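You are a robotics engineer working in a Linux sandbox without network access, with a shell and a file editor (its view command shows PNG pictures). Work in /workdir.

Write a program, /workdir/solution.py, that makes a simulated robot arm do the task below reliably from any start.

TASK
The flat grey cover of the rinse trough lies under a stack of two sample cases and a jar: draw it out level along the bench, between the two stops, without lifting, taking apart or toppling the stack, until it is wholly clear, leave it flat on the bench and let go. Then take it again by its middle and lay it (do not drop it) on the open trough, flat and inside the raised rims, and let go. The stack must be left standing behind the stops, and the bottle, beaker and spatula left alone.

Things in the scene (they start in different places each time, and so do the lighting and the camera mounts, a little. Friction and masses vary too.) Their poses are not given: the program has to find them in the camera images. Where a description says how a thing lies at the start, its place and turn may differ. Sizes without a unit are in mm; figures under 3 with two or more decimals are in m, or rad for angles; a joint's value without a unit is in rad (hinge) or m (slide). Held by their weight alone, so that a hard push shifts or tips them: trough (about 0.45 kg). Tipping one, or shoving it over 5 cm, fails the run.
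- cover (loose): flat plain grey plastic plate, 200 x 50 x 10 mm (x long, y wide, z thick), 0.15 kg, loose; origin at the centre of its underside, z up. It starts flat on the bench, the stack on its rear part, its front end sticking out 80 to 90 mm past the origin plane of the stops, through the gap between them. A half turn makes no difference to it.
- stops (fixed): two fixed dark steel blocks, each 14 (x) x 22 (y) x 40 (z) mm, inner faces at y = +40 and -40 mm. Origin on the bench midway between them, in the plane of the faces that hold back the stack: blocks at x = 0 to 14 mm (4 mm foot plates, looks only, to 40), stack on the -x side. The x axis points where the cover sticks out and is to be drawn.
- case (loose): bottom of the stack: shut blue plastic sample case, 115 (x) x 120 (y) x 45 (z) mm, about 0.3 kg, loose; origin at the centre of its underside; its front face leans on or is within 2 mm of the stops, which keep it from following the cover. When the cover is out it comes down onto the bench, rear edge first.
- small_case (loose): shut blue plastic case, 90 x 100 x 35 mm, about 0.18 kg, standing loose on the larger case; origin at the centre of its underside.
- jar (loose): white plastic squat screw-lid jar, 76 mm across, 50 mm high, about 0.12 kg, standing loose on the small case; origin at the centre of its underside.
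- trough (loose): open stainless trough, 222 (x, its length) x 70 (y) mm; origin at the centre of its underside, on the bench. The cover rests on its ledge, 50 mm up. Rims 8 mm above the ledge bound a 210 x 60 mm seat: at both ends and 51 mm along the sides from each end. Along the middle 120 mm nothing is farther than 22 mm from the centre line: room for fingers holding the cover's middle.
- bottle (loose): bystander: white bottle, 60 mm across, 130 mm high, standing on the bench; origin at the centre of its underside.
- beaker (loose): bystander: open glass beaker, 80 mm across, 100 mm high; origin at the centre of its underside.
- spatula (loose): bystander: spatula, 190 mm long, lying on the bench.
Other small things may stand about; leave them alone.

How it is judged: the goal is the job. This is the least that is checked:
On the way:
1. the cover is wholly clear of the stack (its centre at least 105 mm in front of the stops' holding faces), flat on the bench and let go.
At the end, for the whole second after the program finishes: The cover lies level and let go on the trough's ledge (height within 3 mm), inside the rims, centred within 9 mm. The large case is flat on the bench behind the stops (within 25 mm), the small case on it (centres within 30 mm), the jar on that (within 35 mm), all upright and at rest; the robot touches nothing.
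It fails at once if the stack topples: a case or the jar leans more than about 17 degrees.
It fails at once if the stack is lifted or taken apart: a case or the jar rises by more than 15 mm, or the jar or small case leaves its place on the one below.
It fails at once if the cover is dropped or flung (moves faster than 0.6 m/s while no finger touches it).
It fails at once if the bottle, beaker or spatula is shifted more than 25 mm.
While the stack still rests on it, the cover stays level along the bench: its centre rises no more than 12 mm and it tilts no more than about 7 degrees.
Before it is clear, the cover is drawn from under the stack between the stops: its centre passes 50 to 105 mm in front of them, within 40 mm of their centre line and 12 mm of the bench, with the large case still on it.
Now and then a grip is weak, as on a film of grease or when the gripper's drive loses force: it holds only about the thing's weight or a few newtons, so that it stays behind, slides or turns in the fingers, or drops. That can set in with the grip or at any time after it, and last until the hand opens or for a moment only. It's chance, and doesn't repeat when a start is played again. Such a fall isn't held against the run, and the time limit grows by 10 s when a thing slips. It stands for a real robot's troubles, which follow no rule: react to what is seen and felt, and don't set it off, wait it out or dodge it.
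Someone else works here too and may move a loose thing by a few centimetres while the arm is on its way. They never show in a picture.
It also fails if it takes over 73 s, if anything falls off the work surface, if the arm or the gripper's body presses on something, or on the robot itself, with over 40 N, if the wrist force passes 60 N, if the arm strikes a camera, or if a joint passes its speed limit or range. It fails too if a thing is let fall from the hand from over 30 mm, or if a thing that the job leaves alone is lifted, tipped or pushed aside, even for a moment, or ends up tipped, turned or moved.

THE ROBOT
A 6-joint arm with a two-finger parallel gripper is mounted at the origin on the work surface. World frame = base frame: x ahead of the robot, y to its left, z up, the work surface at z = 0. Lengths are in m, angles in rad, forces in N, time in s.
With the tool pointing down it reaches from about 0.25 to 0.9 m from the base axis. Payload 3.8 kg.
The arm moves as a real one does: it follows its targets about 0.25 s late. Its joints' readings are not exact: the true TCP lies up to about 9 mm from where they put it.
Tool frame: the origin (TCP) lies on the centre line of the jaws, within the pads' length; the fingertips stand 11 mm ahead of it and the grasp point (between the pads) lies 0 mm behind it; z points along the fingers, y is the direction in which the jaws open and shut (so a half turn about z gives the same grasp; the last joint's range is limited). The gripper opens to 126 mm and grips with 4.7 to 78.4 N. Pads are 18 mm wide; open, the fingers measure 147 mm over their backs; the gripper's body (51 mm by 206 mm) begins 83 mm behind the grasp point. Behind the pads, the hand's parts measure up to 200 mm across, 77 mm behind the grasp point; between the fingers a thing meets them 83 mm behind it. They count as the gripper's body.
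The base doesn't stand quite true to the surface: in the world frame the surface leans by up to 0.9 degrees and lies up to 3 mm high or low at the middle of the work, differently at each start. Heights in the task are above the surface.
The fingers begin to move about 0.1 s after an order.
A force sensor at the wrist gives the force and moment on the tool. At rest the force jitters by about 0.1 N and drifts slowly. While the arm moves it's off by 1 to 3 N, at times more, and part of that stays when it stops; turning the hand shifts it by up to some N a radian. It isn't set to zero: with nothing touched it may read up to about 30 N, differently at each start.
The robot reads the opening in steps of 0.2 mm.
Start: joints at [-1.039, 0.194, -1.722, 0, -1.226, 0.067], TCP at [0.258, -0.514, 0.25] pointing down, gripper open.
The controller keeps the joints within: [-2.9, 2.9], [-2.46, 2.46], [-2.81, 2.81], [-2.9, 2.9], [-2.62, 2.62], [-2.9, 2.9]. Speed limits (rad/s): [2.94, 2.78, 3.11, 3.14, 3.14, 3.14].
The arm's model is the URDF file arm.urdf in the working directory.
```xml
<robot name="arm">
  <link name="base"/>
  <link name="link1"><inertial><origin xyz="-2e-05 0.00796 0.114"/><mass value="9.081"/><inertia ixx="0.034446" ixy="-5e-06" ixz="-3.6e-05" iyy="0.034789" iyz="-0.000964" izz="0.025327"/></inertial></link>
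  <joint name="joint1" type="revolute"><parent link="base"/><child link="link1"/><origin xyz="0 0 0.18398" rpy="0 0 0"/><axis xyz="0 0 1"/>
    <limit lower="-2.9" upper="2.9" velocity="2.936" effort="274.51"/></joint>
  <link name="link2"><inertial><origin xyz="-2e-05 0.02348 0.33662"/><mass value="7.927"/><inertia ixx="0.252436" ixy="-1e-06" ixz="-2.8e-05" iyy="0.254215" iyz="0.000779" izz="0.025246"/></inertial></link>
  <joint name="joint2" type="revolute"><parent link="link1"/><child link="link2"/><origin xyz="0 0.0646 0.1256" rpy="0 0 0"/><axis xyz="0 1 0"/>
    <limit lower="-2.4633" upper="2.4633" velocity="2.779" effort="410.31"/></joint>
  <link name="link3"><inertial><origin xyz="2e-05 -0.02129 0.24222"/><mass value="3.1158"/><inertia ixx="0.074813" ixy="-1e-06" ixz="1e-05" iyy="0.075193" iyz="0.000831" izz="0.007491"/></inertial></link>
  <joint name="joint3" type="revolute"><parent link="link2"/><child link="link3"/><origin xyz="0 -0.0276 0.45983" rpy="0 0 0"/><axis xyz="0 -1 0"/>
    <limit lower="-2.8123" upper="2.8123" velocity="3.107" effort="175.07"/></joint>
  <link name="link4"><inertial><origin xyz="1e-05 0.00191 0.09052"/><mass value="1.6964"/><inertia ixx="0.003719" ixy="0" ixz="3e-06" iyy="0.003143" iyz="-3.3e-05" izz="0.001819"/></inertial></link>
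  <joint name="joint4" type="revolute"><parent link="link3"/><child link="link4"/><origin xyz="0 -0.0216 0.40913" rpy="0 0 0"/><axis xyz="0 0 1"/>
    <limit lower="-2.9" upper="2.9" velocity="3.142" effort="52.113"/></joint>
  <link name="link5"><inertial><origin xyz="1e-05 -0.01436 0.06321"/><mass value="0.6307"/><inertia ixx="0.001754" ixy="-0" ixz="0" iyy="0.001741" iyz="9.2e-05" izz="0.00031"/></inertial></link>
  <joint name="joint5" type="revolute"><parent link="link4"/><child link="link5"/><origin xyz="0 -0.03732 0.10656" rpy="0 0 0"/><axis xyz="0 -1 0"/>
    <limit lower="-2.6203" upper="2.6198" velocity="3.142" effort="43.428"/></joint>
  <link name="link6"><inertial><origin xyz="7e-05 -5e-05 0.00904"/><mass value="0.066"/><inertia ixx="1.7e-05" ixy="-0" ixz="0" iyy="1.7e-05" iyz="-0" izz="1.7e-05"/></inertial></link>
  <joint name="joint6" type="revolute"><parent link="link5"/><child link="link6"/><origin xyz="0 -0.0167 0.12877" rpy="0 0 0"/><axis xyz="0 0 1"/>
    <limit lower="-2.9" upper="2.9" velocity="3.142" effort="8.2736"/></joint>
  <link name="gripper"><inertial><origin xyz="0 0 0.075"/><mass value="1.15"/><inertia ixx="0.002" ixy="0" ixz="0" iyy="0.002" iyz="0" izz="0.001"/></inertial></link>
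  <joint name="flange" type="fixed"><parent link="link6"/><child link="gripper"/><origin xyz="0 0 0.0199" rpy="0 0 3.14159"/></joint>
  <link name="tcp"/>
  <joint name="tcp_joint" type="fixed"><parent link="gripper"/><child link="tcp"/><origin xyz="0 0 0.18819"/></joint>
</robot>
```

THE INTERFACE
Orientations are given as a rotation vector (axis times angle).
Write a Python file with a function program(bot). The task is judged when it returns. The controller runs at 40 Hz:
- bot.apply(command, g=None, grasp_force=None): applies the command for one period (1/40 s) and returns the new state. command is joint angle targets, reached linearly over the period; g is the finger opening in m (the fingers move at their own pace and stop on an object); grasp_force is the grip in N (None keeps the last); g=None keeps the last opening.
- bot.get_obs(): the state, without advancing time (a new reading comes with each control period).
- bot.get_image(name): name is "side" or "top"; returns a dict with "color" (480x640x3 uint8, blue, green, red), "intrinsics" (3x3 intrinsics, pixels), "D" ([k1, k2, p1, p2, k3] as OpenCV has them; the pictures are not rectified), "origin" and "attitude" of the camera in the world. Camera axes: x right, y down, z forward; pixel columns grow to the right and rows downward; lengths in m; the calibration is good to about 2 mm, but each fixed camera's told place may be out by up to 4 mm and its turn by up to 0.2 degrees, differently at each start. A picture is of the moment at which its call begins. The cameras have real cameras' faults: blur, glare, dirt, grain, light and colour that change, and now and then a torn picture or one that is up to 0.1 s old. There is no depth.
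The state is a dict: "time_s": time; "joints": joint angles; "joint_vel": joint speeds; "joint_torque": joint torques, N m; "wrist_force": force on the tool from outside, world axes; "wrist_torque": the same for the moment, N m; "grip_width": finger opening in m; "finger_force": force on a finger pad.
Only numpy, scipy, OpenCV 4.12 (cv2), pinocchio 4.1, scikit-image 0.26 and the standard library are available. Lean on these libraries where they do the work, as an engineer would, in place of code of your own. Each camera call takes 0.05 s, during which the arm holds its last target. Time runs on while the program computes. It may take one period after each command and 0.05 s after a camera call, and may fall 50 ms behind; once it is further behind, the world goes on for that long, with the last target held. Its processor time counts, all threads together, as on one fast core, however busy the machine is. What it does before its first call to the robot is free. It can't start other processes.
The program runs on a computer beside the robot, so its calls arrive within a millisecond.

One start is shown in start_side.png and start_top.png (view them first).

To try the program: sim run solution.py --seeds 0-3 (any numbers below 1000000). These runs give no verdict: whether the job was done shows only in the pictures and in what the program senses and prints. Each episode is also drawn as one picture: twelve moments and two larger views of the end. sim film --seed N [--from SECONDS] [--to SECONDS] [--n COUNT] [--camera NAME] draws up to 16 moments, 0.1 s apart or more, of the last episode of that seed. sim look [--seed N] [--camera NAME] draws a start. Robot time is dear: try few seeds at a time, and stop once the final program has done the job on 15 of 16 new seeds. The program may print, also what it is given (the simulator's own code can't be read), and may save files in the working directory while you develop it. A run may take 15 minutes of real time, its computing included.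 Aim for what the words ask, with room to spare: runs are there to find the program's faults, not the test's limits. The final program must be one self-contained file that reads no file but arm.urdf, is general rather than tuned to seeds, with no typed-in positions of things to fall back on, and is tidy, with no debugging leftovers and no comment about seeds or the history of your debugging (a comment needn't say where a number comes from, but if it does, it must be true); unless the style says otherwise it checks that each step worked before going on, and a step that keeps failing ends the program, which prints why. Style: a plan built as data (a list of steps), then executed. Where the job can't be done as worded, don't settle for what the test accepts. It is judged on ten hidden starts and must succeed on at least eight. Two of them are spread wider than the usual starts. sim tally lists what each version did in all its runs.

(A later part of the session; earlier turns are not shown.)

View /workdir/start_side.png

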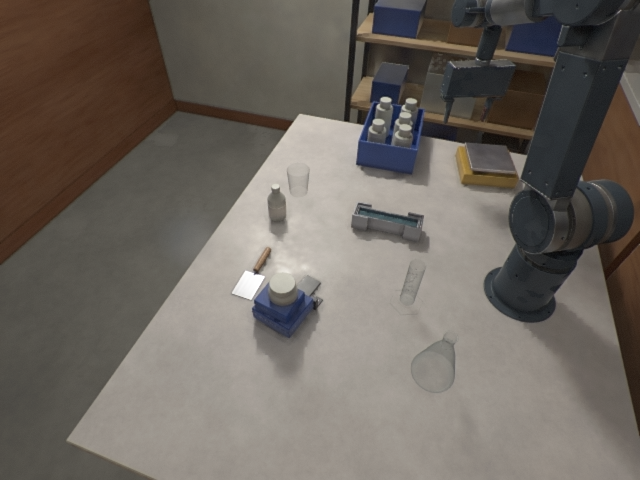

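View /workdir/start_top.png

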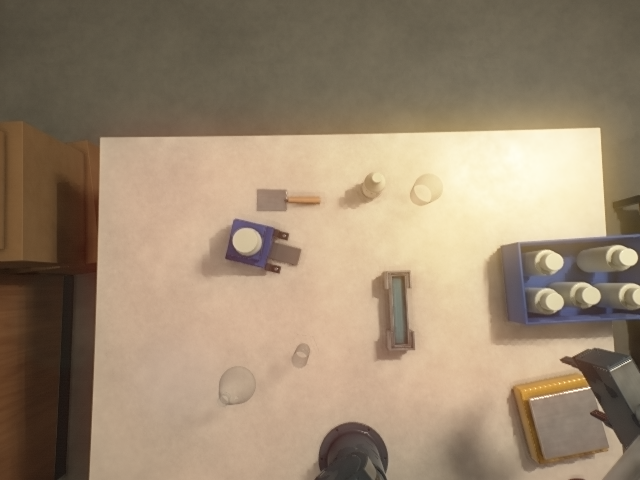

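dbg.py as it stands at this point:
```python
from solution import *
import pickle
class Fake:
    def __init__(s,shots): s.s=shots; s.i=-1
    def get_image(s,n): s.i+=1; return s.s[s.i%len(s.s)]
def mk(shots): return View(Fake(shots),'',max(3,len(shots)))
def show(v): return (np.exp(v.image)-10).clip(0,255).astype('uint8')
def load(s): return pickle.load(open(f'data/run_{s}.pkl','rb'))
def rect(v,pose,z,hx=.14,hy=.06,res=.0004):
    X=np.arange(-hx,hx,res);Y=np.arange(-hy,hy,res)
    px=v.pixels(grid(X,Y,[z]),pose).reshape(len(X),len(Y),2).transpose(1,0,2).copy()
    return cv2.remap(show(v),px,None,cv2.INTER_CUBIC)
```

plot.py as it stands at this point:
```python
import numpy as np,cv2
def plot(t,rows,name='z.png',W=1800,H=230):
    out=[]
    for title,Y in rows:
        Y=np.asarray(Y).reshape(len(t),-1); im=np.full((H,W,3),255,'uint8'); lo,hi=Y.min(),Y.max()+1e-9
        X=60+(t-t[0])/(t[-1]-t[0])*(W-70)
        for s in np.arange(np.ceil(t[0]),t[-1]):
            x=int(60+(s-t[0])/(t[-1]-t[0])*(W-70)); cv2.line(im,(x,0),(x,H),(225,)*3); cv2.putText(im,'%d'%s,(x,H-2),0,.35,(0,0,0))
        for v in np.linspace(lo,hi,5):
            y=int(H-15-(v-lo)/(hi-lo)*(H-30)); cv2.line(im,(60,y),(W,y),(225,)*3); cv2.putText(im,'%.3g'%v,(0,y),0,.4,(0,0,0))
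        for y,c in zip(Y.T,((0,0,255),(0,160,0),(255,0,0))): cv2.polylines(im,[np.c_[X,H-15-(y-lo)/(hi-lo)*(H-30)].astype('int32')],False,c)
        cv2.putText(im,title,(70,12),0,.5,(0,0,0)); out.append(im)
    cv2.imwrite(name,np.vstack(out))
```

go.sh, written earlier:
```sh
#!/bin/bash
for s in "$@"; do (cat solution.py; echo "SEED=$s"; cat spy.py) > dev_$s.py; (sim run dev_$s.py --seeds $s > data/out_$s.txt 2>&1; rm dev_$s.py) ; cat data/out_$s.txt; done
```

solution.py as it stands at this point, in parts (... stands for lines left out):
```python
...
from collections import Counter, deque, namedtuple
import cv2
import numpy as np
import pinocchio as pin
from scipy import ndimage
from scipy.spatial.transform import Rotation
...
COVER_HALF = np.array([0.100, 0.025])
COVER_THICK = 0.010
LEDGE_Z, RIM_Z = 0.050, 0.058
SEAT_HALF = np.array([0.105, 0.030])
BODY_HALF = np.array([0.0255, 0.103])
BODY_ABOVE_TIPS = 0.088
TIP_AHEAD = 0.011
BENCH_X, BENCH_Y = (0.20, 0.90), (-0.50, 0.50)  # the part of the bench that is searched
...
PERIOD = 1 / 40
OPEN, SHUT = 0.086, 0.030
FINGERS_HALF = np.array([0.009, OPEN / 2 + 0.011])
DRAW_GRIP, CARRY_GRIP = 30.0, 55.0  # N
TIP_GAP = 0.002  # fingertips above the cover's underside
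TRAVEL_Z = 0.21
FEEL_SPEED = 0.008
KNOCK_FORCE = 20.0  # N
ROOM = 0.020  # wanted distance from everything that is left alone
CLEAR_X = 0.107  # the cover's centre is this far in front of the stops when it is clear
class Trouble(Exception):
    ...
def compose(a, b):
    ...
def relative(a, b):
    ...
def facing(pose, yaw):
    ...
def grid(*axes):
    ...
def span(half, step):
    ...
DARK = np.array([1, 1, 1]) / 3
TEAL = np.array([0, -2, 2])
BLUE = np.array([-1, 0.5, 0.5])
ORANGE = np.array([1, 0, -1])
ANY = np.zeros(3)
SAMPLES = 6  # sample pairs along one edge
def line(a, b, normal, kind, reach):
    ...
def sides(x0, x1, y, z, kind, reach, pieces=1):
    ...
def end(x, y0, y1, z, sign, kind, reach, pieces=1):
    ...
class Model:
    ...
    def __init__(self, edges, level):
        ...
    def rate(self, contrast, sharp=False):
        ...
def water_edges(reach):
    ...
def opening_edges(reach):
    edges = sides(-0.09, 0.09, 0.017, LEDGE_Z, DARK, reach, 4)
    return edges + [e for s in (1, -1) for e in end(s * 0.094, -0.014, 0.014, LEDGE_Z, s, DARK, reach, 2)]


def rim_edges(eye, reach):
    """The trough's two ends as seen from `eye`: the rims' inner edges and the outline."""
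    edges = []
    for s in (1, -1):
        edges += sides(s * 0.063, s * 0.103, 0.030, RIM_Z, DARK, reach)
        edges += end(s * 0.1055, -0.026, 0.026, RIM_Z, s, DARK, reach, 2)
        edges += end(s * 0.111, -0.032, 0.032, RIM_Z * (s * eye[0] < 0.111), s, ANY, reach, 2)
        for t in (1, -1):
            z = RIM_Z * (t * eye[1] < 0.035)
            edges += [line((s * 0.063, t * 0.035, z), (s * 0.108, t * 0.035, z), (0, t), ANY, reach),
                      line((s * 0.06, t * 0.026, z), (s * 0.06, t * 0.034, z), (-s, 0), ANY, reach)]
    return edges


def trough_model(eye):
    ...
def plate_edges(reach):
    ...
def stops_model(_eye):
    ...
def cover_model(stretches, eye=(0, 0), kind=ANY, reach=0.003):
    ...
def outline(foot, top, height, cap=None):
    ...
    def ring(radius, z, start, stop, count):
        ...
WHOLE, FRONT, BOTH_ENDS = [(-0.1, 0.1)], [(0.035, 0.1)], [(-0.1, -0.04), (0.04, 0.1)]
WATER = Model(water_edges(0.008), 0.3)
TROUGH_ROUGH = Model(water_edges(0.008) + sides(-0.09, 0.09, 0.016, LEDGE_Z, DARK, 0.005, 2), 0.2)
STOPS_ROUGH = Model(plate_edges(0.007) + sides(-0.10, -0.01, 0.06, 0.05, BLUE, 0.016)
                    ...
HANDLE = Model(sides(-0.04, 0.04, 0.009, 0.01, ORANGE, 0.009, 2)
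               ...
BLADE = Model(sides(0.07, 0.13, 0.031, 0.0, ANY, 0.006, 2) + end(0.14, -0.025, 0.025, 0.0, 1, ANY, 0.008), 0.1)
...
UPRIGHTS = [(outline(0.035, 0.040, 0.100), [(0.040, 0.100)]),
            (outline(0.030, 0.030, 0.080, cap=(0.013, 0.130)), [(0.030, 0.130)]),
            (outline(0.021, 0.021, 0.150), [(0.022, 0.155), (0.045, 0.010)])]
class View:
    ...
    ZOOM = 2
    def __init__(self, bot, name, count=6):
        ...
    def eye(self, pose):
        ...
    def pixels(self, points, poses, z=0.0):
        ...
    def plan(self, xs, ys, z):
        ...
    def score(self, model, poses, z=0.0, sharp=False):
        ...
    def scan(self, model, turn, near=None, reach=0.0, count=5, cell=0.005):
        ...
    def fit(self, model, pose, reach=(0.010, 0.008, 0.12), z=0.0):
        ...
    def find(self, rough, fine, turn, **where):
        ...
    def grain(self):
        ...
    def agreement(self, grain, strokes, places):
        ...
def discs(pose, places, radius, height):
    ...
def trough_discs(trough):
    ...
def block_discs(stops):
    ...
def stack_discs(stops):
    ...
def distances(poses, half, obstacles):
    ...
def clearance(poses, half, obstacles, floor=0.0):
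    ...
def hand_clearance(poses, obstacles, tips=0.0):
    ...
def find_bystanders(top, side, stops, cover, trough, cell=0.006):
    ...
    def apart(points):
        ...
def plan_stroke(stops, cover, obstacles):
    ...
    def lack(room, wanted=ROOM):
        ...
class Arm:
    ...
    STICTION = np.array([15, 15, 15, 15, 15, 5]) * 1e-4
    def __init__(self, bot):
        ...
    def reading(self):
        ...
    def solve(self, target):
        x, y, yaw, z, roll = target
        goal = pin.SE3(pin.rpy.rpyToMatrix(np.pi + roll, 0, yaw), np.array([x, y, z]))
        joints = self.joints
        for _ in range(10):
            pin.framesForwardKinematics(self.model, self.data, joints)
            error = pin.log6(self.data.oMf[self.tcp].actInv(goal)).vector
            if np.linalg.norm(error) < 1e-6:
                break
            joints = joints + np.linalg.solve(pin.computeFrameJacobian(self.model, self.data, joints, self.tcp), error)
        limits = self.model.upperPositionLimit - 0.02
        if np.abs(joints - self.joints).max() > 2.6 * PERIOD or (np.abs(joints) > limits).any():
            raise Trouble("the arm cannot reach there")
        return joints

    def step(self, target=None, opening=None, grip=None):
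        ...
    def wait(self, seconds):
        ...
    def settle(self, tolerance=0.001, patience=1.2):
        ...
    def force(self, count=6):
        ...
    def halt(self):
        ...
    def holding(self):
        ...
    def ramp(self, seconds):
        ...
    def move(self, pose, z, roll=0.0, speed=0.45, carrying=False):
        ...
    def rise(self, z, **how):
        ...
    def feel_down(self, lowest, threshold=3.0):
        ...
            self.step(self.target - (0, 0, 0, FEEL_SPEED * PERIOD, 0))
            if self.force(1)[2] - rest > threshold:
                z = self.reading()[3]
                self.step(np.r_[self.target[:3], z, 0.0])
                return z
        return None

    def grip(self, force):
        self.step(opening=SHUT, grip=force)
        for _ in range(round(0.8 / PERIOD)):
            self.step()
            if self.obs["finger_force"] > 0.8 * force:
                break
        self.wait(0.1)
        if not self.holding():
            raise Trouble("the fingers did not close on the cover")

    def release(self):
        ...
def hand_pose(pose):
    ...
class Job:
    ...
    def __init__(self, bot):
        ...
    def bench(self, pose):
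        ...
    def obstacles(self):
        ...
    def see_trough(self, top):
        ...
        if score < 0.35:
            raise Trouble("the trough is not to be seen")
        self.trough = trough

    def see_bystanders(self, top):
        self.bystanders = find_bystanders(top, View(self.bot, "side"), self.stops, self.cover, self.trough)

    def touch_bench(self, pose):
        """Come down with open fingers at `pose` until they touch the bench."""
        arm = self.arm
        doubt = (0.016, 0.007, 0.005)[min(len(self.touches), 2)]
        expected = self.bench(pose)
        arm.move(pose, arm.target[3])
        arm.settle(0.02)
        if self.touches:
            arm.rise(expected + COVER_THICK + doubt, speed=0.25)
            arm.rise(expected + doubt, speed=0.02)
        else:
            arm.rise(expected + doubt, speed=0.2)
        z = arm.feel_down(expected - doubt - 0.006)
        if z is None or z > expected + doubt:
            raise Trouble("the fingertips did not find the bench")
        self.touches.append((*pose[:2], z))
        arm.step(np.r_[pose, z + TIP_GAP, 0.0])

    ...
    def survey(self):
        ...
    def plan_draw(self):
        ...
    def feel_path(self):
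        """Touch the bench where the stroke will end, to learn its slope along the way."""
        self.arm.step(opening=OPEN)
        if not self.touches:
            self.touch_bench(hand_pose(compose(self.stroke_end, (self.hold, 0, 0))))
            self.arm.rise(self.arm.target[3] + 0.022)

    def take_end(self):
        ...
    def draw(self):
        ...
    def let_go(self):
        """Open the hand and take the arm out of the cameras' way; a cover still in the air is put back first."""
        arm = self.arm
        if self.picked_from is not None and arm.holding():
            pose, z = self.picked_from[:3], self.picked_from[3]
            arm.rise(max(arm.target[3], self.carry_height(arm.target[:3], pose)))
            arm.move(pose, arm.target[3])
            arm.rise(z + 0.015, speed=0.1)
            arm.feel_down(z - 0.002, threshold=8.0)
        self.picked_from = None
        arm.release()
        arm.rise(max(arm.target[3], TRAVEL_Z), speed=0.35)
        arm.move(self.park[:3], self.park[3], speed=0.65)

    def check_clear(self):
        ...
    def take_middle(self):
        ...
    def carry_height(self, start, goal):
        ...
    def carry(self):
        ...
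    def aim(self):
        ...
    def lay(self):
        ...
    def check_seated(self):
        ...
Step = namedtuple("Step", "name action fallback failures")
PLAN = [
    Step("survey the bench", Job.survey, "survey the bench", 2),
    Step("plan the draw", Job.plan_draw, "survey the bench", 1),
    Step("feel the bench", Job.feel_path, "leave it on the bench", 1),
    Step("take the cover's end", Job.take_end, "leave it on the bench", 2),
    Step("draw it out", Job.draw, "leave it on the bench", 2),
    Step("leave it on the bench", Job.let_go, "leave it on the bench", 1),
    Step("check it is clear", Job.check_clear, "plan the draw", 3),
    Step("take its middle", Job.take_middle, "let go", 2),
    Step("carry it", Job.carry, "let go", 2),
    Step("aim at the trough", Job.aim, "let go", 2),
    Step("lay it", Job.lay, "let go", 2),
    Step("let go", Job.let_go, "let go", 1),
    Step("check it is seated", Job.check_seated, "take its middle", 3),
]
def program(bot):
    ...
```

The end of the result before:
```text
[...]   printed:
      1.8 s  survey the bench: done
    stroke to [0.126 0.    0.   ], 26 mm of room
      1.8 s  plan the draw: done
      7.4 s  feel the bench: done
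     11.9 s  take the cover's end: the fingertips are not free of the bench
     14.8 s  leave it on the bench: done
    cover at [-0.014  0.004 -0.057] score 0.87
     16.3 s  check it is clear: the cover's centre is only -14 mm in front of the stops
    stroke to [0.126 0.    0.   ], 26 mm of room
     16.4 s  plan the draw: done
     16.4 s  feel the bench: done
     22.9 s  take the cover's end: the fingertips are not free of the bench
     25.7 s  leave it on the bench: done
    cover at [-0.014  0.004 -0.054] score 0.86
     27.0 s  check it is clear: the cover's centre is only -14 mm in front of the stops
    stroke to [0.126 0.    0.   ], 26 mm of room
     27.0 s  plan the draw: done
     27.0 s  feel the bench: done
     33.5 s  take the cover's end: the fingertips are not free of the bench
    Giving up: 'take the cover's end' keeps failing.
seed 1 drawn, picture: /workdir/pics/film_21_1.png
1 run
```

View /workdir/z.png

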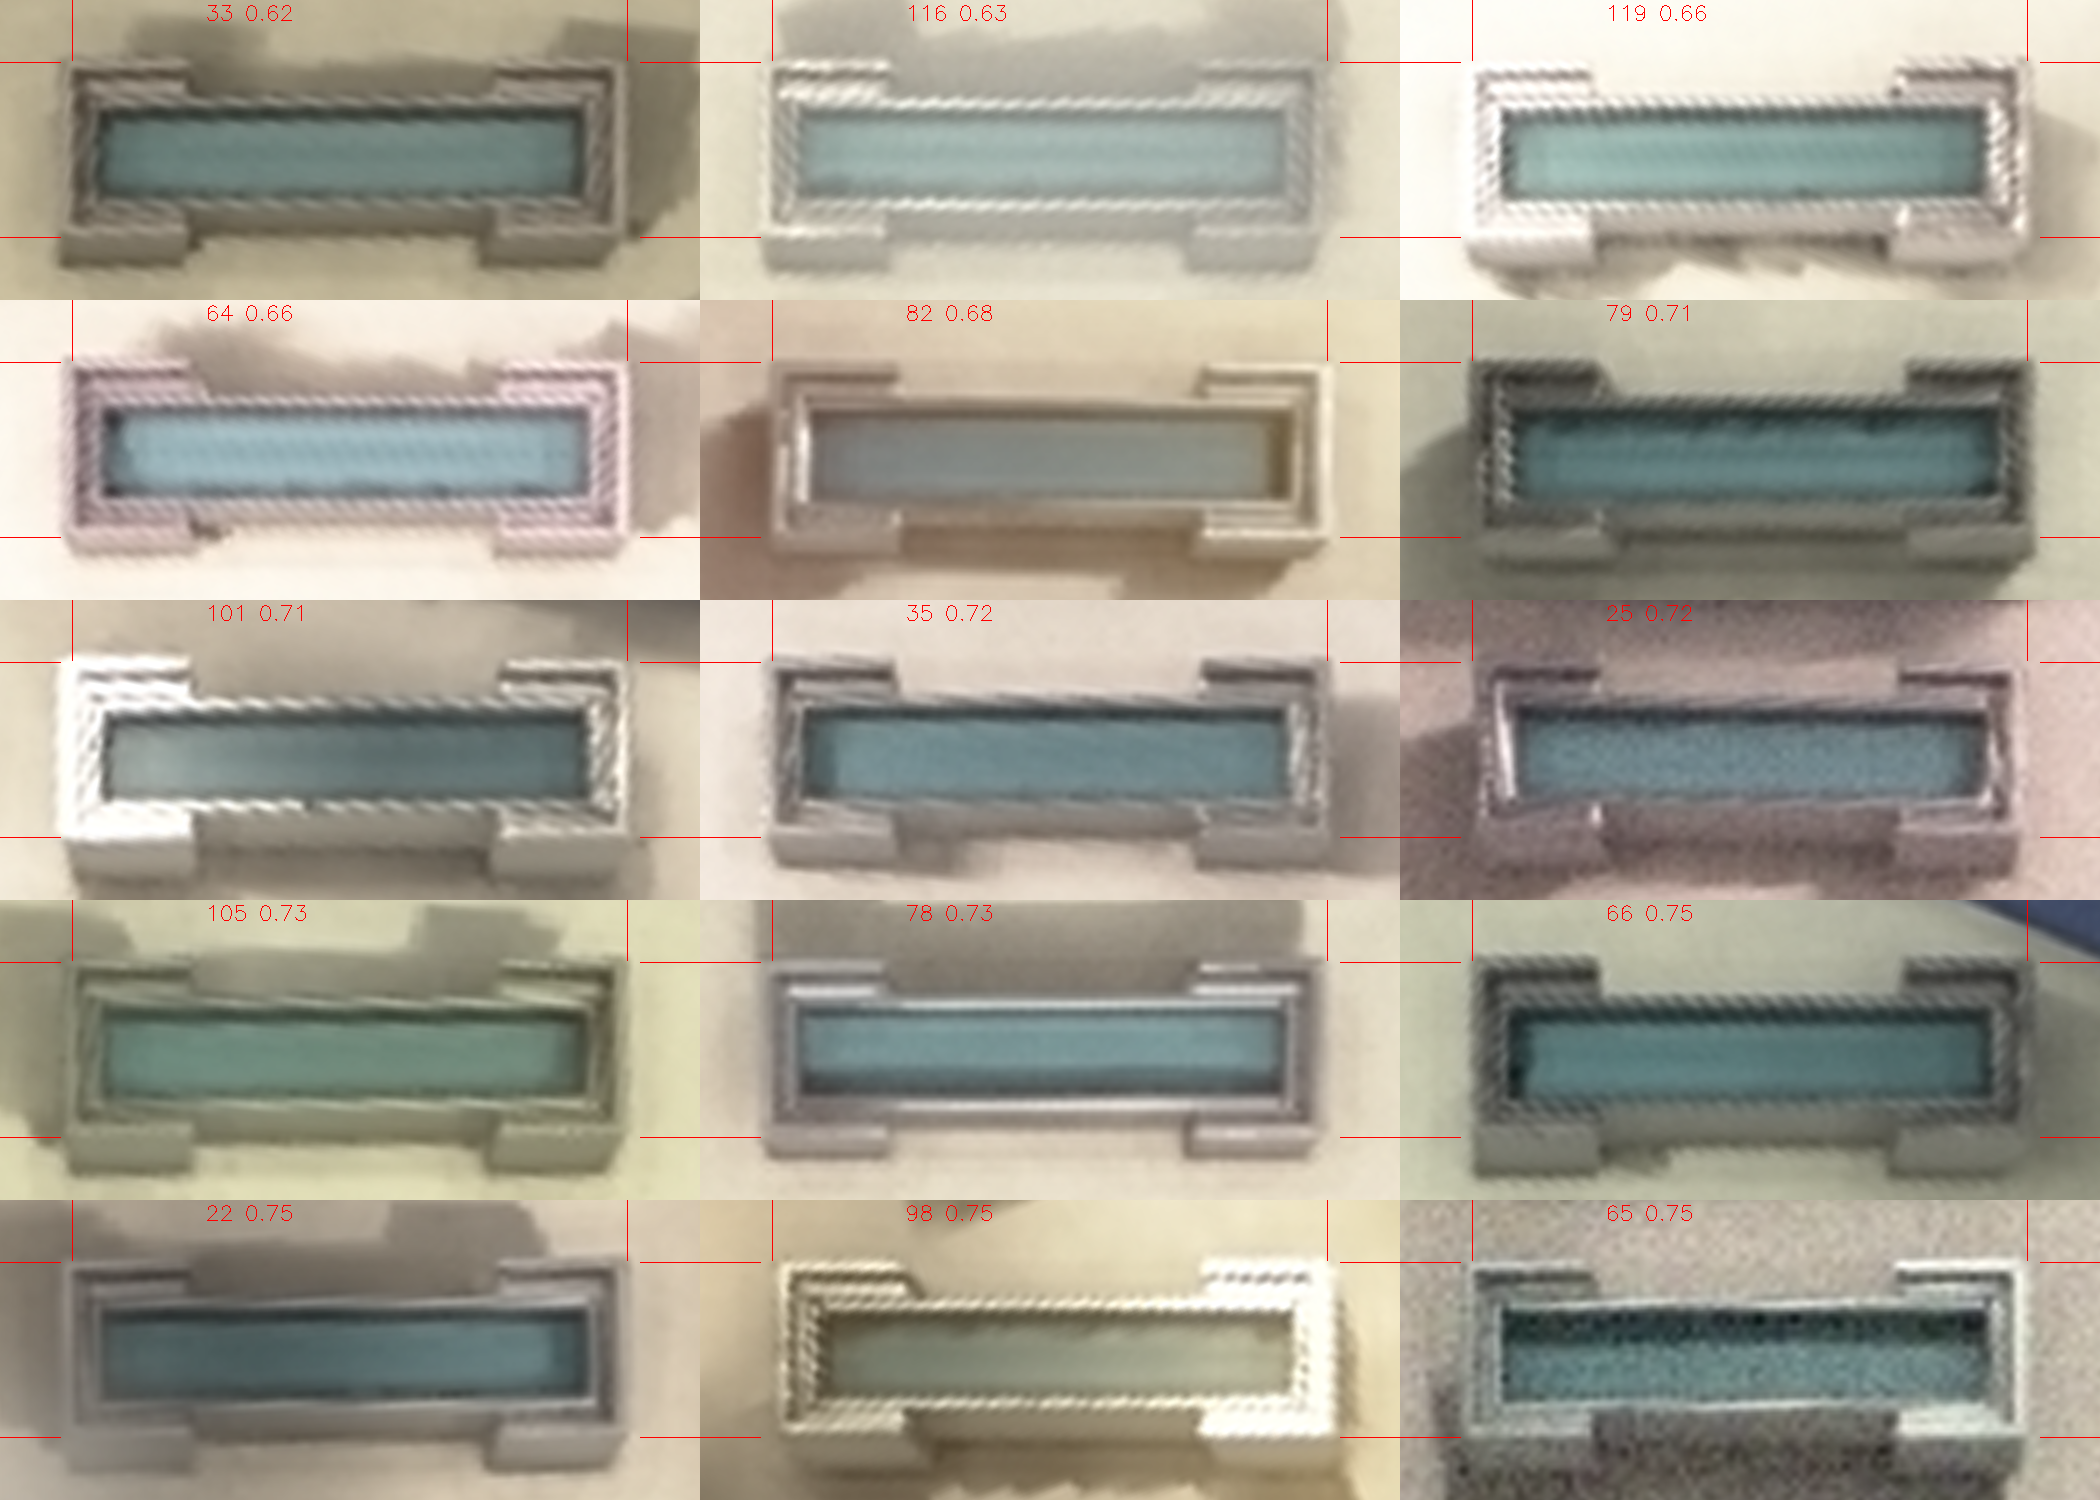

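```bash
cd /workdir; cat > t8.py <<'E'
from dbg import *
np.set_printoptions(precision=2,suppress=True,linewidth=200)
V=[]
for s in (0,1,2,3,4,6,8,9,11,12,13,15,16,17,18,20):
    v=mk(pickle.load(open(f'data/s{s}.pkl','rb'))['top']); V.append((v,v.find(TROUGH_ROUGH,trough_model,np.pi)[0]))
def best(edges,ax): 
    m=Model(edges,.12); d=np.zeros((41,3)); d[:,ax]=np.linspace(-.005,.005,41)
    S=np.array([v.score(m,compose(p,d),sharp=True) for v,p in V]); o=d[S.argmax(1),ax]*1000
    return '%.2f (%.1f+-%.1f)'%(S.max(1).mean(),o.mean(),o.std())
for x in np.arange(.092,.099,.001): print('open x',round(x,4),best([e for s in (1,-1) for e in end(s*x,-.014,.014,LEDGE_Z,s,DARK,.0025,2)],0))
for x in np.arange(.102,.109,.001): print('rim x',round(x,4),best([e for s in (1,-1) for e in end(s*x,-.026,.026,RIM_Z,s,DARK,.0025,2)],0))
for x in np.arange(.109,.114,.001): print('out x',round(x,4),best([e for s in (1,-1) for e in end(s*x,-.026,.026,RIM_Z,s,ANY,.0025,2)],0))
for x in np.arange(.088,.098,.002): print('teal x',round(x,4),best([e for s in (1,-1) for e in end(s*x,-.012,.012,LEDGE_Z,s,TEAL,.005,2)],0))
for y in np.arange(.015,.02,.001): print('open y',round(y,4),best(sides(-.09,.09,y,LEDGE_Z,DARK,.0025,4),1))
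for y in np.arange(.028,.033,.001): print('rim y',round(y,4),best(sides(.063,.103,y,RIM_Z,DARK,.0025)+sides(-.103,-.063,y,RIM_Z,DARK,.0025),1))
E
cat > lg.py <<'E'
from dbg import *
from plot import plot
import sys
L,P=load(sys.argv[1]); a,b=map(float,sys.argv[2:4]); L=L[(L[:,0]>a)&(L[:,0]<b)]
m=pin.buildModelFromUrdf('arm.urdf');d=m.createData();f=m.getFrameId('tcp')
def fk(q): pin.framesForwardKinematics(m,d,q); return d.oMf[f].translation.copy()
C=np.array([fk(q) for q in L[:,1:7]]);M=np.array([fk(q) for q in L[:,7:13]]); z0=M[:,2].min()
plot(L[:,0],[('F',(L[:,13:16]-L[0,13:16]).clip(-10,25)),('T',(L[:,16:19]-L[0,16:19]).clip(-1,1)),('z',np.c_[C[:,2],M[:,2]].clip(z0-.004,z0+.012)*1000),('j123 err',(L[:,1:4]-L[:,7:10]).clip(-.015,.015)*1000),('j456 err',(L[:,4:7]-L[:,10:13]).clip(-.015,.015)*1000),('w',L[:,19]),('ff',L[:,20])],H=190)
E
export OMP_NUM_THREADS=1 OPENBLAS_NUM_THREADS=1; python3 t8.py; python3 lg.py 3 5 15
```

View /workdir/z.png

```text
open x 0.092 0.76 (-0.6+-3.8)
open x 0.093 1.07 (-0.6+-1.8)
open x 0.094 1.60 (0.2+-0.4)
open x 0.095 1.88 (0.1+-0.3)
open x 0.096 1.88 (0.0+-0.4)
open x 0.097 1.65 (-0.2+-0.5)
open x 0.098 1.30 (0.8+-2.4)
open x 0.099 1.53 (3.0+-3.7)
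rim x 0.102 1.30 (0.6+-4.8)
rim x 0.103 0.97 (-0.4+-3.4)
rim x 0.104 1.34 (-0.1+-0.5)
rim x 0.105 1.61 (-0.1+-0.3)
rim x 0.106 1.65 (0.0+-0.3)
rim x 0.107 1.48 (0.0+-0.7)
rim x 0.108 1.20 (-0.8+-2.1)
rim x 0.109 1.17 (-2.3+-3.2)
out x 0.109 1.34 (0.5+-3.0)
out x 0.11 1.23 (-0.8+-3.5)
out x 0.111 1.15 (-2.2+-2.9)
out x 0.112 1.03 (-2.5+-3.0)
out x 0.113 0.86 (-2.5+-3.3)
out x 0.114 0.75 (-1.2+-3.9)
teal x 0.088 1.17 (1.1+-2.7)
teal x 0.09 1.32 (0.5+-1.1)
teal x 0.092 1.42 (0.3+-1.2)
teal x 0.094 1.43 (0.6+-1.7)
teal x 0.096 1.36 (0.0+-1.4)
teal x 0.098 1.18 (0.3+-1.6)
open y 0.015 1.21 (0.3+-2.5)
open y 0.016 1.76 (-0.0+-0.4)
open y 0.017 2.11 (0.0+-0.3)
open y 0.018 2.17 (0.0+-0.3)
open y 0.019 1.93 (0.1+-0.3)
open y 0.02 1.27 (0.0+-0.4)
rim y 0.028 1.07 (0.1+-2.3)
rim y 0.029 1.48 (0.1+-0.9)
rim y 0.03 1.69 (-0.1+-0.4)
rim y 0.031 1.63 (-0.0+-0.3)
rim y 0.032 1.23 (0.0+-0.4)
rim y 0.033 0.68 (-0.9+-3.1)
```

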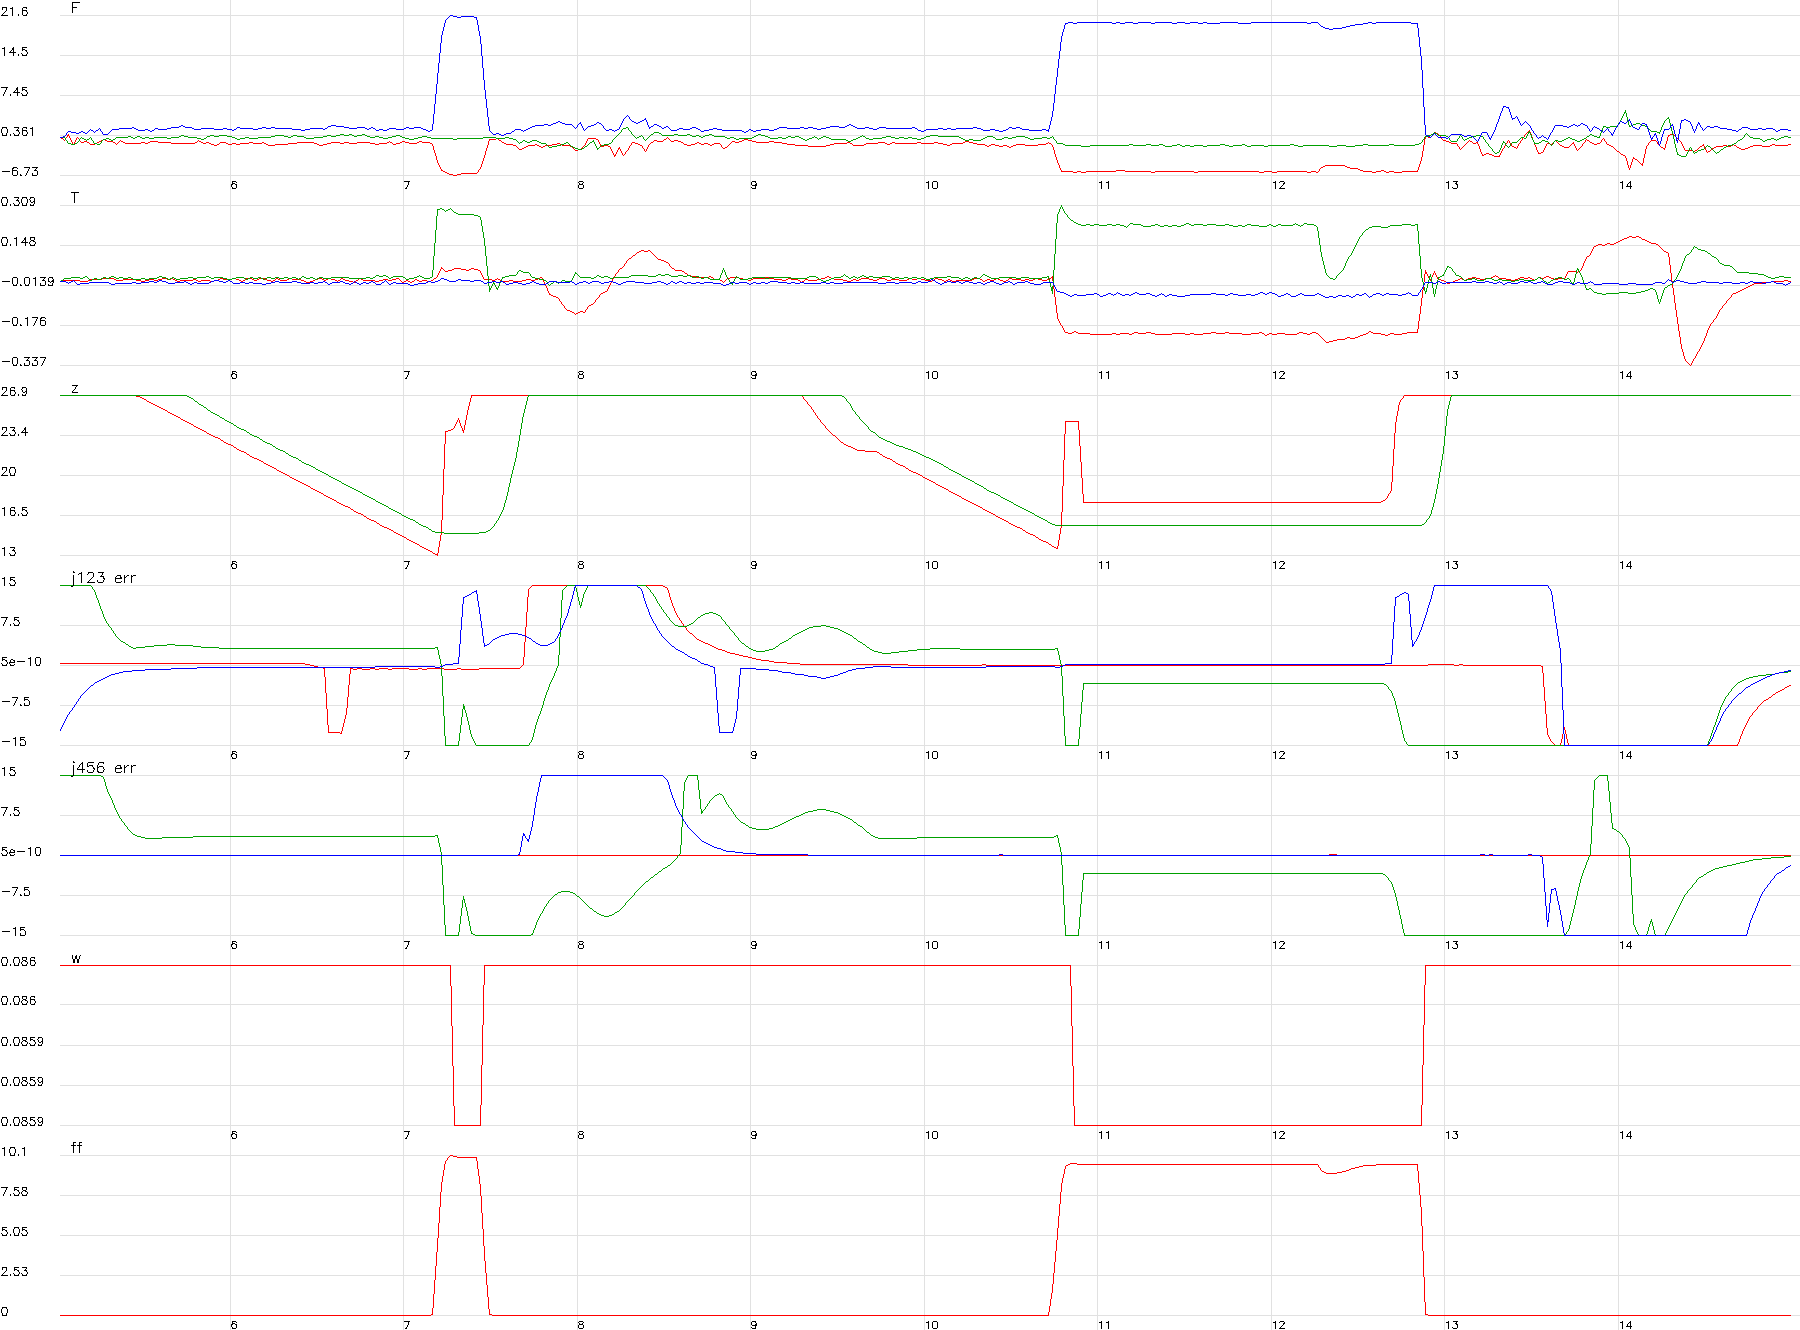

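```bash
cd /workdir; python3 - <<'E'
s=open('solution.py').read()
s=s.replace("sides(-0.09, 0.09, 0.017, LEDGE_Z, DARK, reach, 4)","sides(-0.09, 0.09, 0.0175, LEDGE_Z, DARK, reach, 4)").replace("end(s * 0.094, -0.014","end(s * 0.0955, -0.014")
s=s.replace("        edges += end(s * 0.111, -0.032, 0.032, RIM_Z * (s * eye[0] < 0.111), s, ANY, reach, 2)\n","")
s=s.replace('''    def grip(self, force):''','''    def back_off(self, pose, z):
        """Come free of the bench and hover at height z; in contact the servos answer only to a firm lift."""
        for lift in np.linspace(0.006, 0.03, 20):
            self.step(np.r_[pose, z + lift, 0.0])
            if self.obs["finger_force"] < 1.0:
                break
        self.step(np.r_[pose, z, 0.0])
        self.wait(0.25)

    def grip(self, force):''')
s=s.replace("        arm.step(np.r_[pose, z + TIP_GAP, 0.0])\n","        arm.back_off(pose, z + gap)\n").replace("def touch_bench(self, pose):","def touch_bench(self, pose, gap=TIP_GAP):")
s=s.replace("until they touch the bench.","until they touch the bench, then hover `gap` above it.")
s=s.replace('''(self.hold, 0, 0))))
            self.arm.rise(self.arm.target[3] + 0.022)''','''(self.hold, 0, 0))), gap=0.022)''')
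s=s.replace("speed=0.65","speed=0.52")
s=s.replace("> 2.6 * PERIOD or","> 0.08 or")
open('solution.py','w').write(s)
E
export OMP_NUM_THREADS=1 OPENBLAS_NUM_THREADS=1; python3 t7.py;  ./go.sh 3; python3 lg.py 3 5 45
```

View /workdir/z.png

```text
[(0.16, 0.63, 98), (0.18, 0.79, 85), (0.19, 0.82, 31), (0.2, 0.76, 88), (0.21, 0.66, 53), (0.21, 0.81, 115), (0.22, 0.76, 42), (0.23, 0.8, 46), (0.25, 0.72, 33), (0.26, 0.92, 2)]
[[ 0.    0.16 -1.65]
 [ 0.08 -0.61  0.23]
 [-0.02  2.33  0.82]
 [ 0.05 -0.22  0.66]]
[[ 0.63  0.25  3.62]
 [ 0.65  0.36  3.8 ]
 [ 1.2   1.66 11.86]
 [ 0.36  0.39  2.91]]
[[ 5.41  0.9  15.  ]
 [ 5.3   1.7  19.  ]
 [ 4.    7.1  36.  ]
 [ 1.7   1.6  16.  ]]
seed 3: ran (41.85 s, 2.35 s of it while the program computed)
  peaks (forces smoothed over 0.04 s; joint_speed as a share of its limit): {'wrist_N': 19.21, 'joint_speed': 0.88}; upsets: ['trough was moved 25 mm at 2.8 s']
  printed:
      1.6 s  survey the bench: done
    stroke to [ 0.126 -0.     0.   ], 38 mm of room
      1.7 s  plan the draw: done
      7.5 s  feel the bench: done
    slack 6.4 mm, push 0.70 N
     13.8 s  take the cover's end: done
     18.2 s  draw it out: done
     21.1 s  leave it on the bench: done
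    cover at [ 0.124  0.002 -0.027] score 0.89
     22.6 s  check it is clear: done
     28.9 s  take its middle: done
     32.4 s  carry it: done
    in hand [ 0.0091  0.0008 -0.002 ] score 0.92 z 0.1006 reading [0.5149340461448983, -0.1759226273222034, -0.16950451267953426, 0.10401504703392678, 0.281371159666699]
     33.3 s  aim at the trough: done
    touch -0.3 mm above the ledge, error [ 0.0002 -0.      0.     -0.0001 -0.    ]
     37.3 s  lay it: done
     39.8 s  let go: done
    water [0.24392278]
     40.5 s  check it is seated: done
    The cover is on the trough.
seed 3 drawn, picture: /workdir/pics/film_22_3.png
1 run
```

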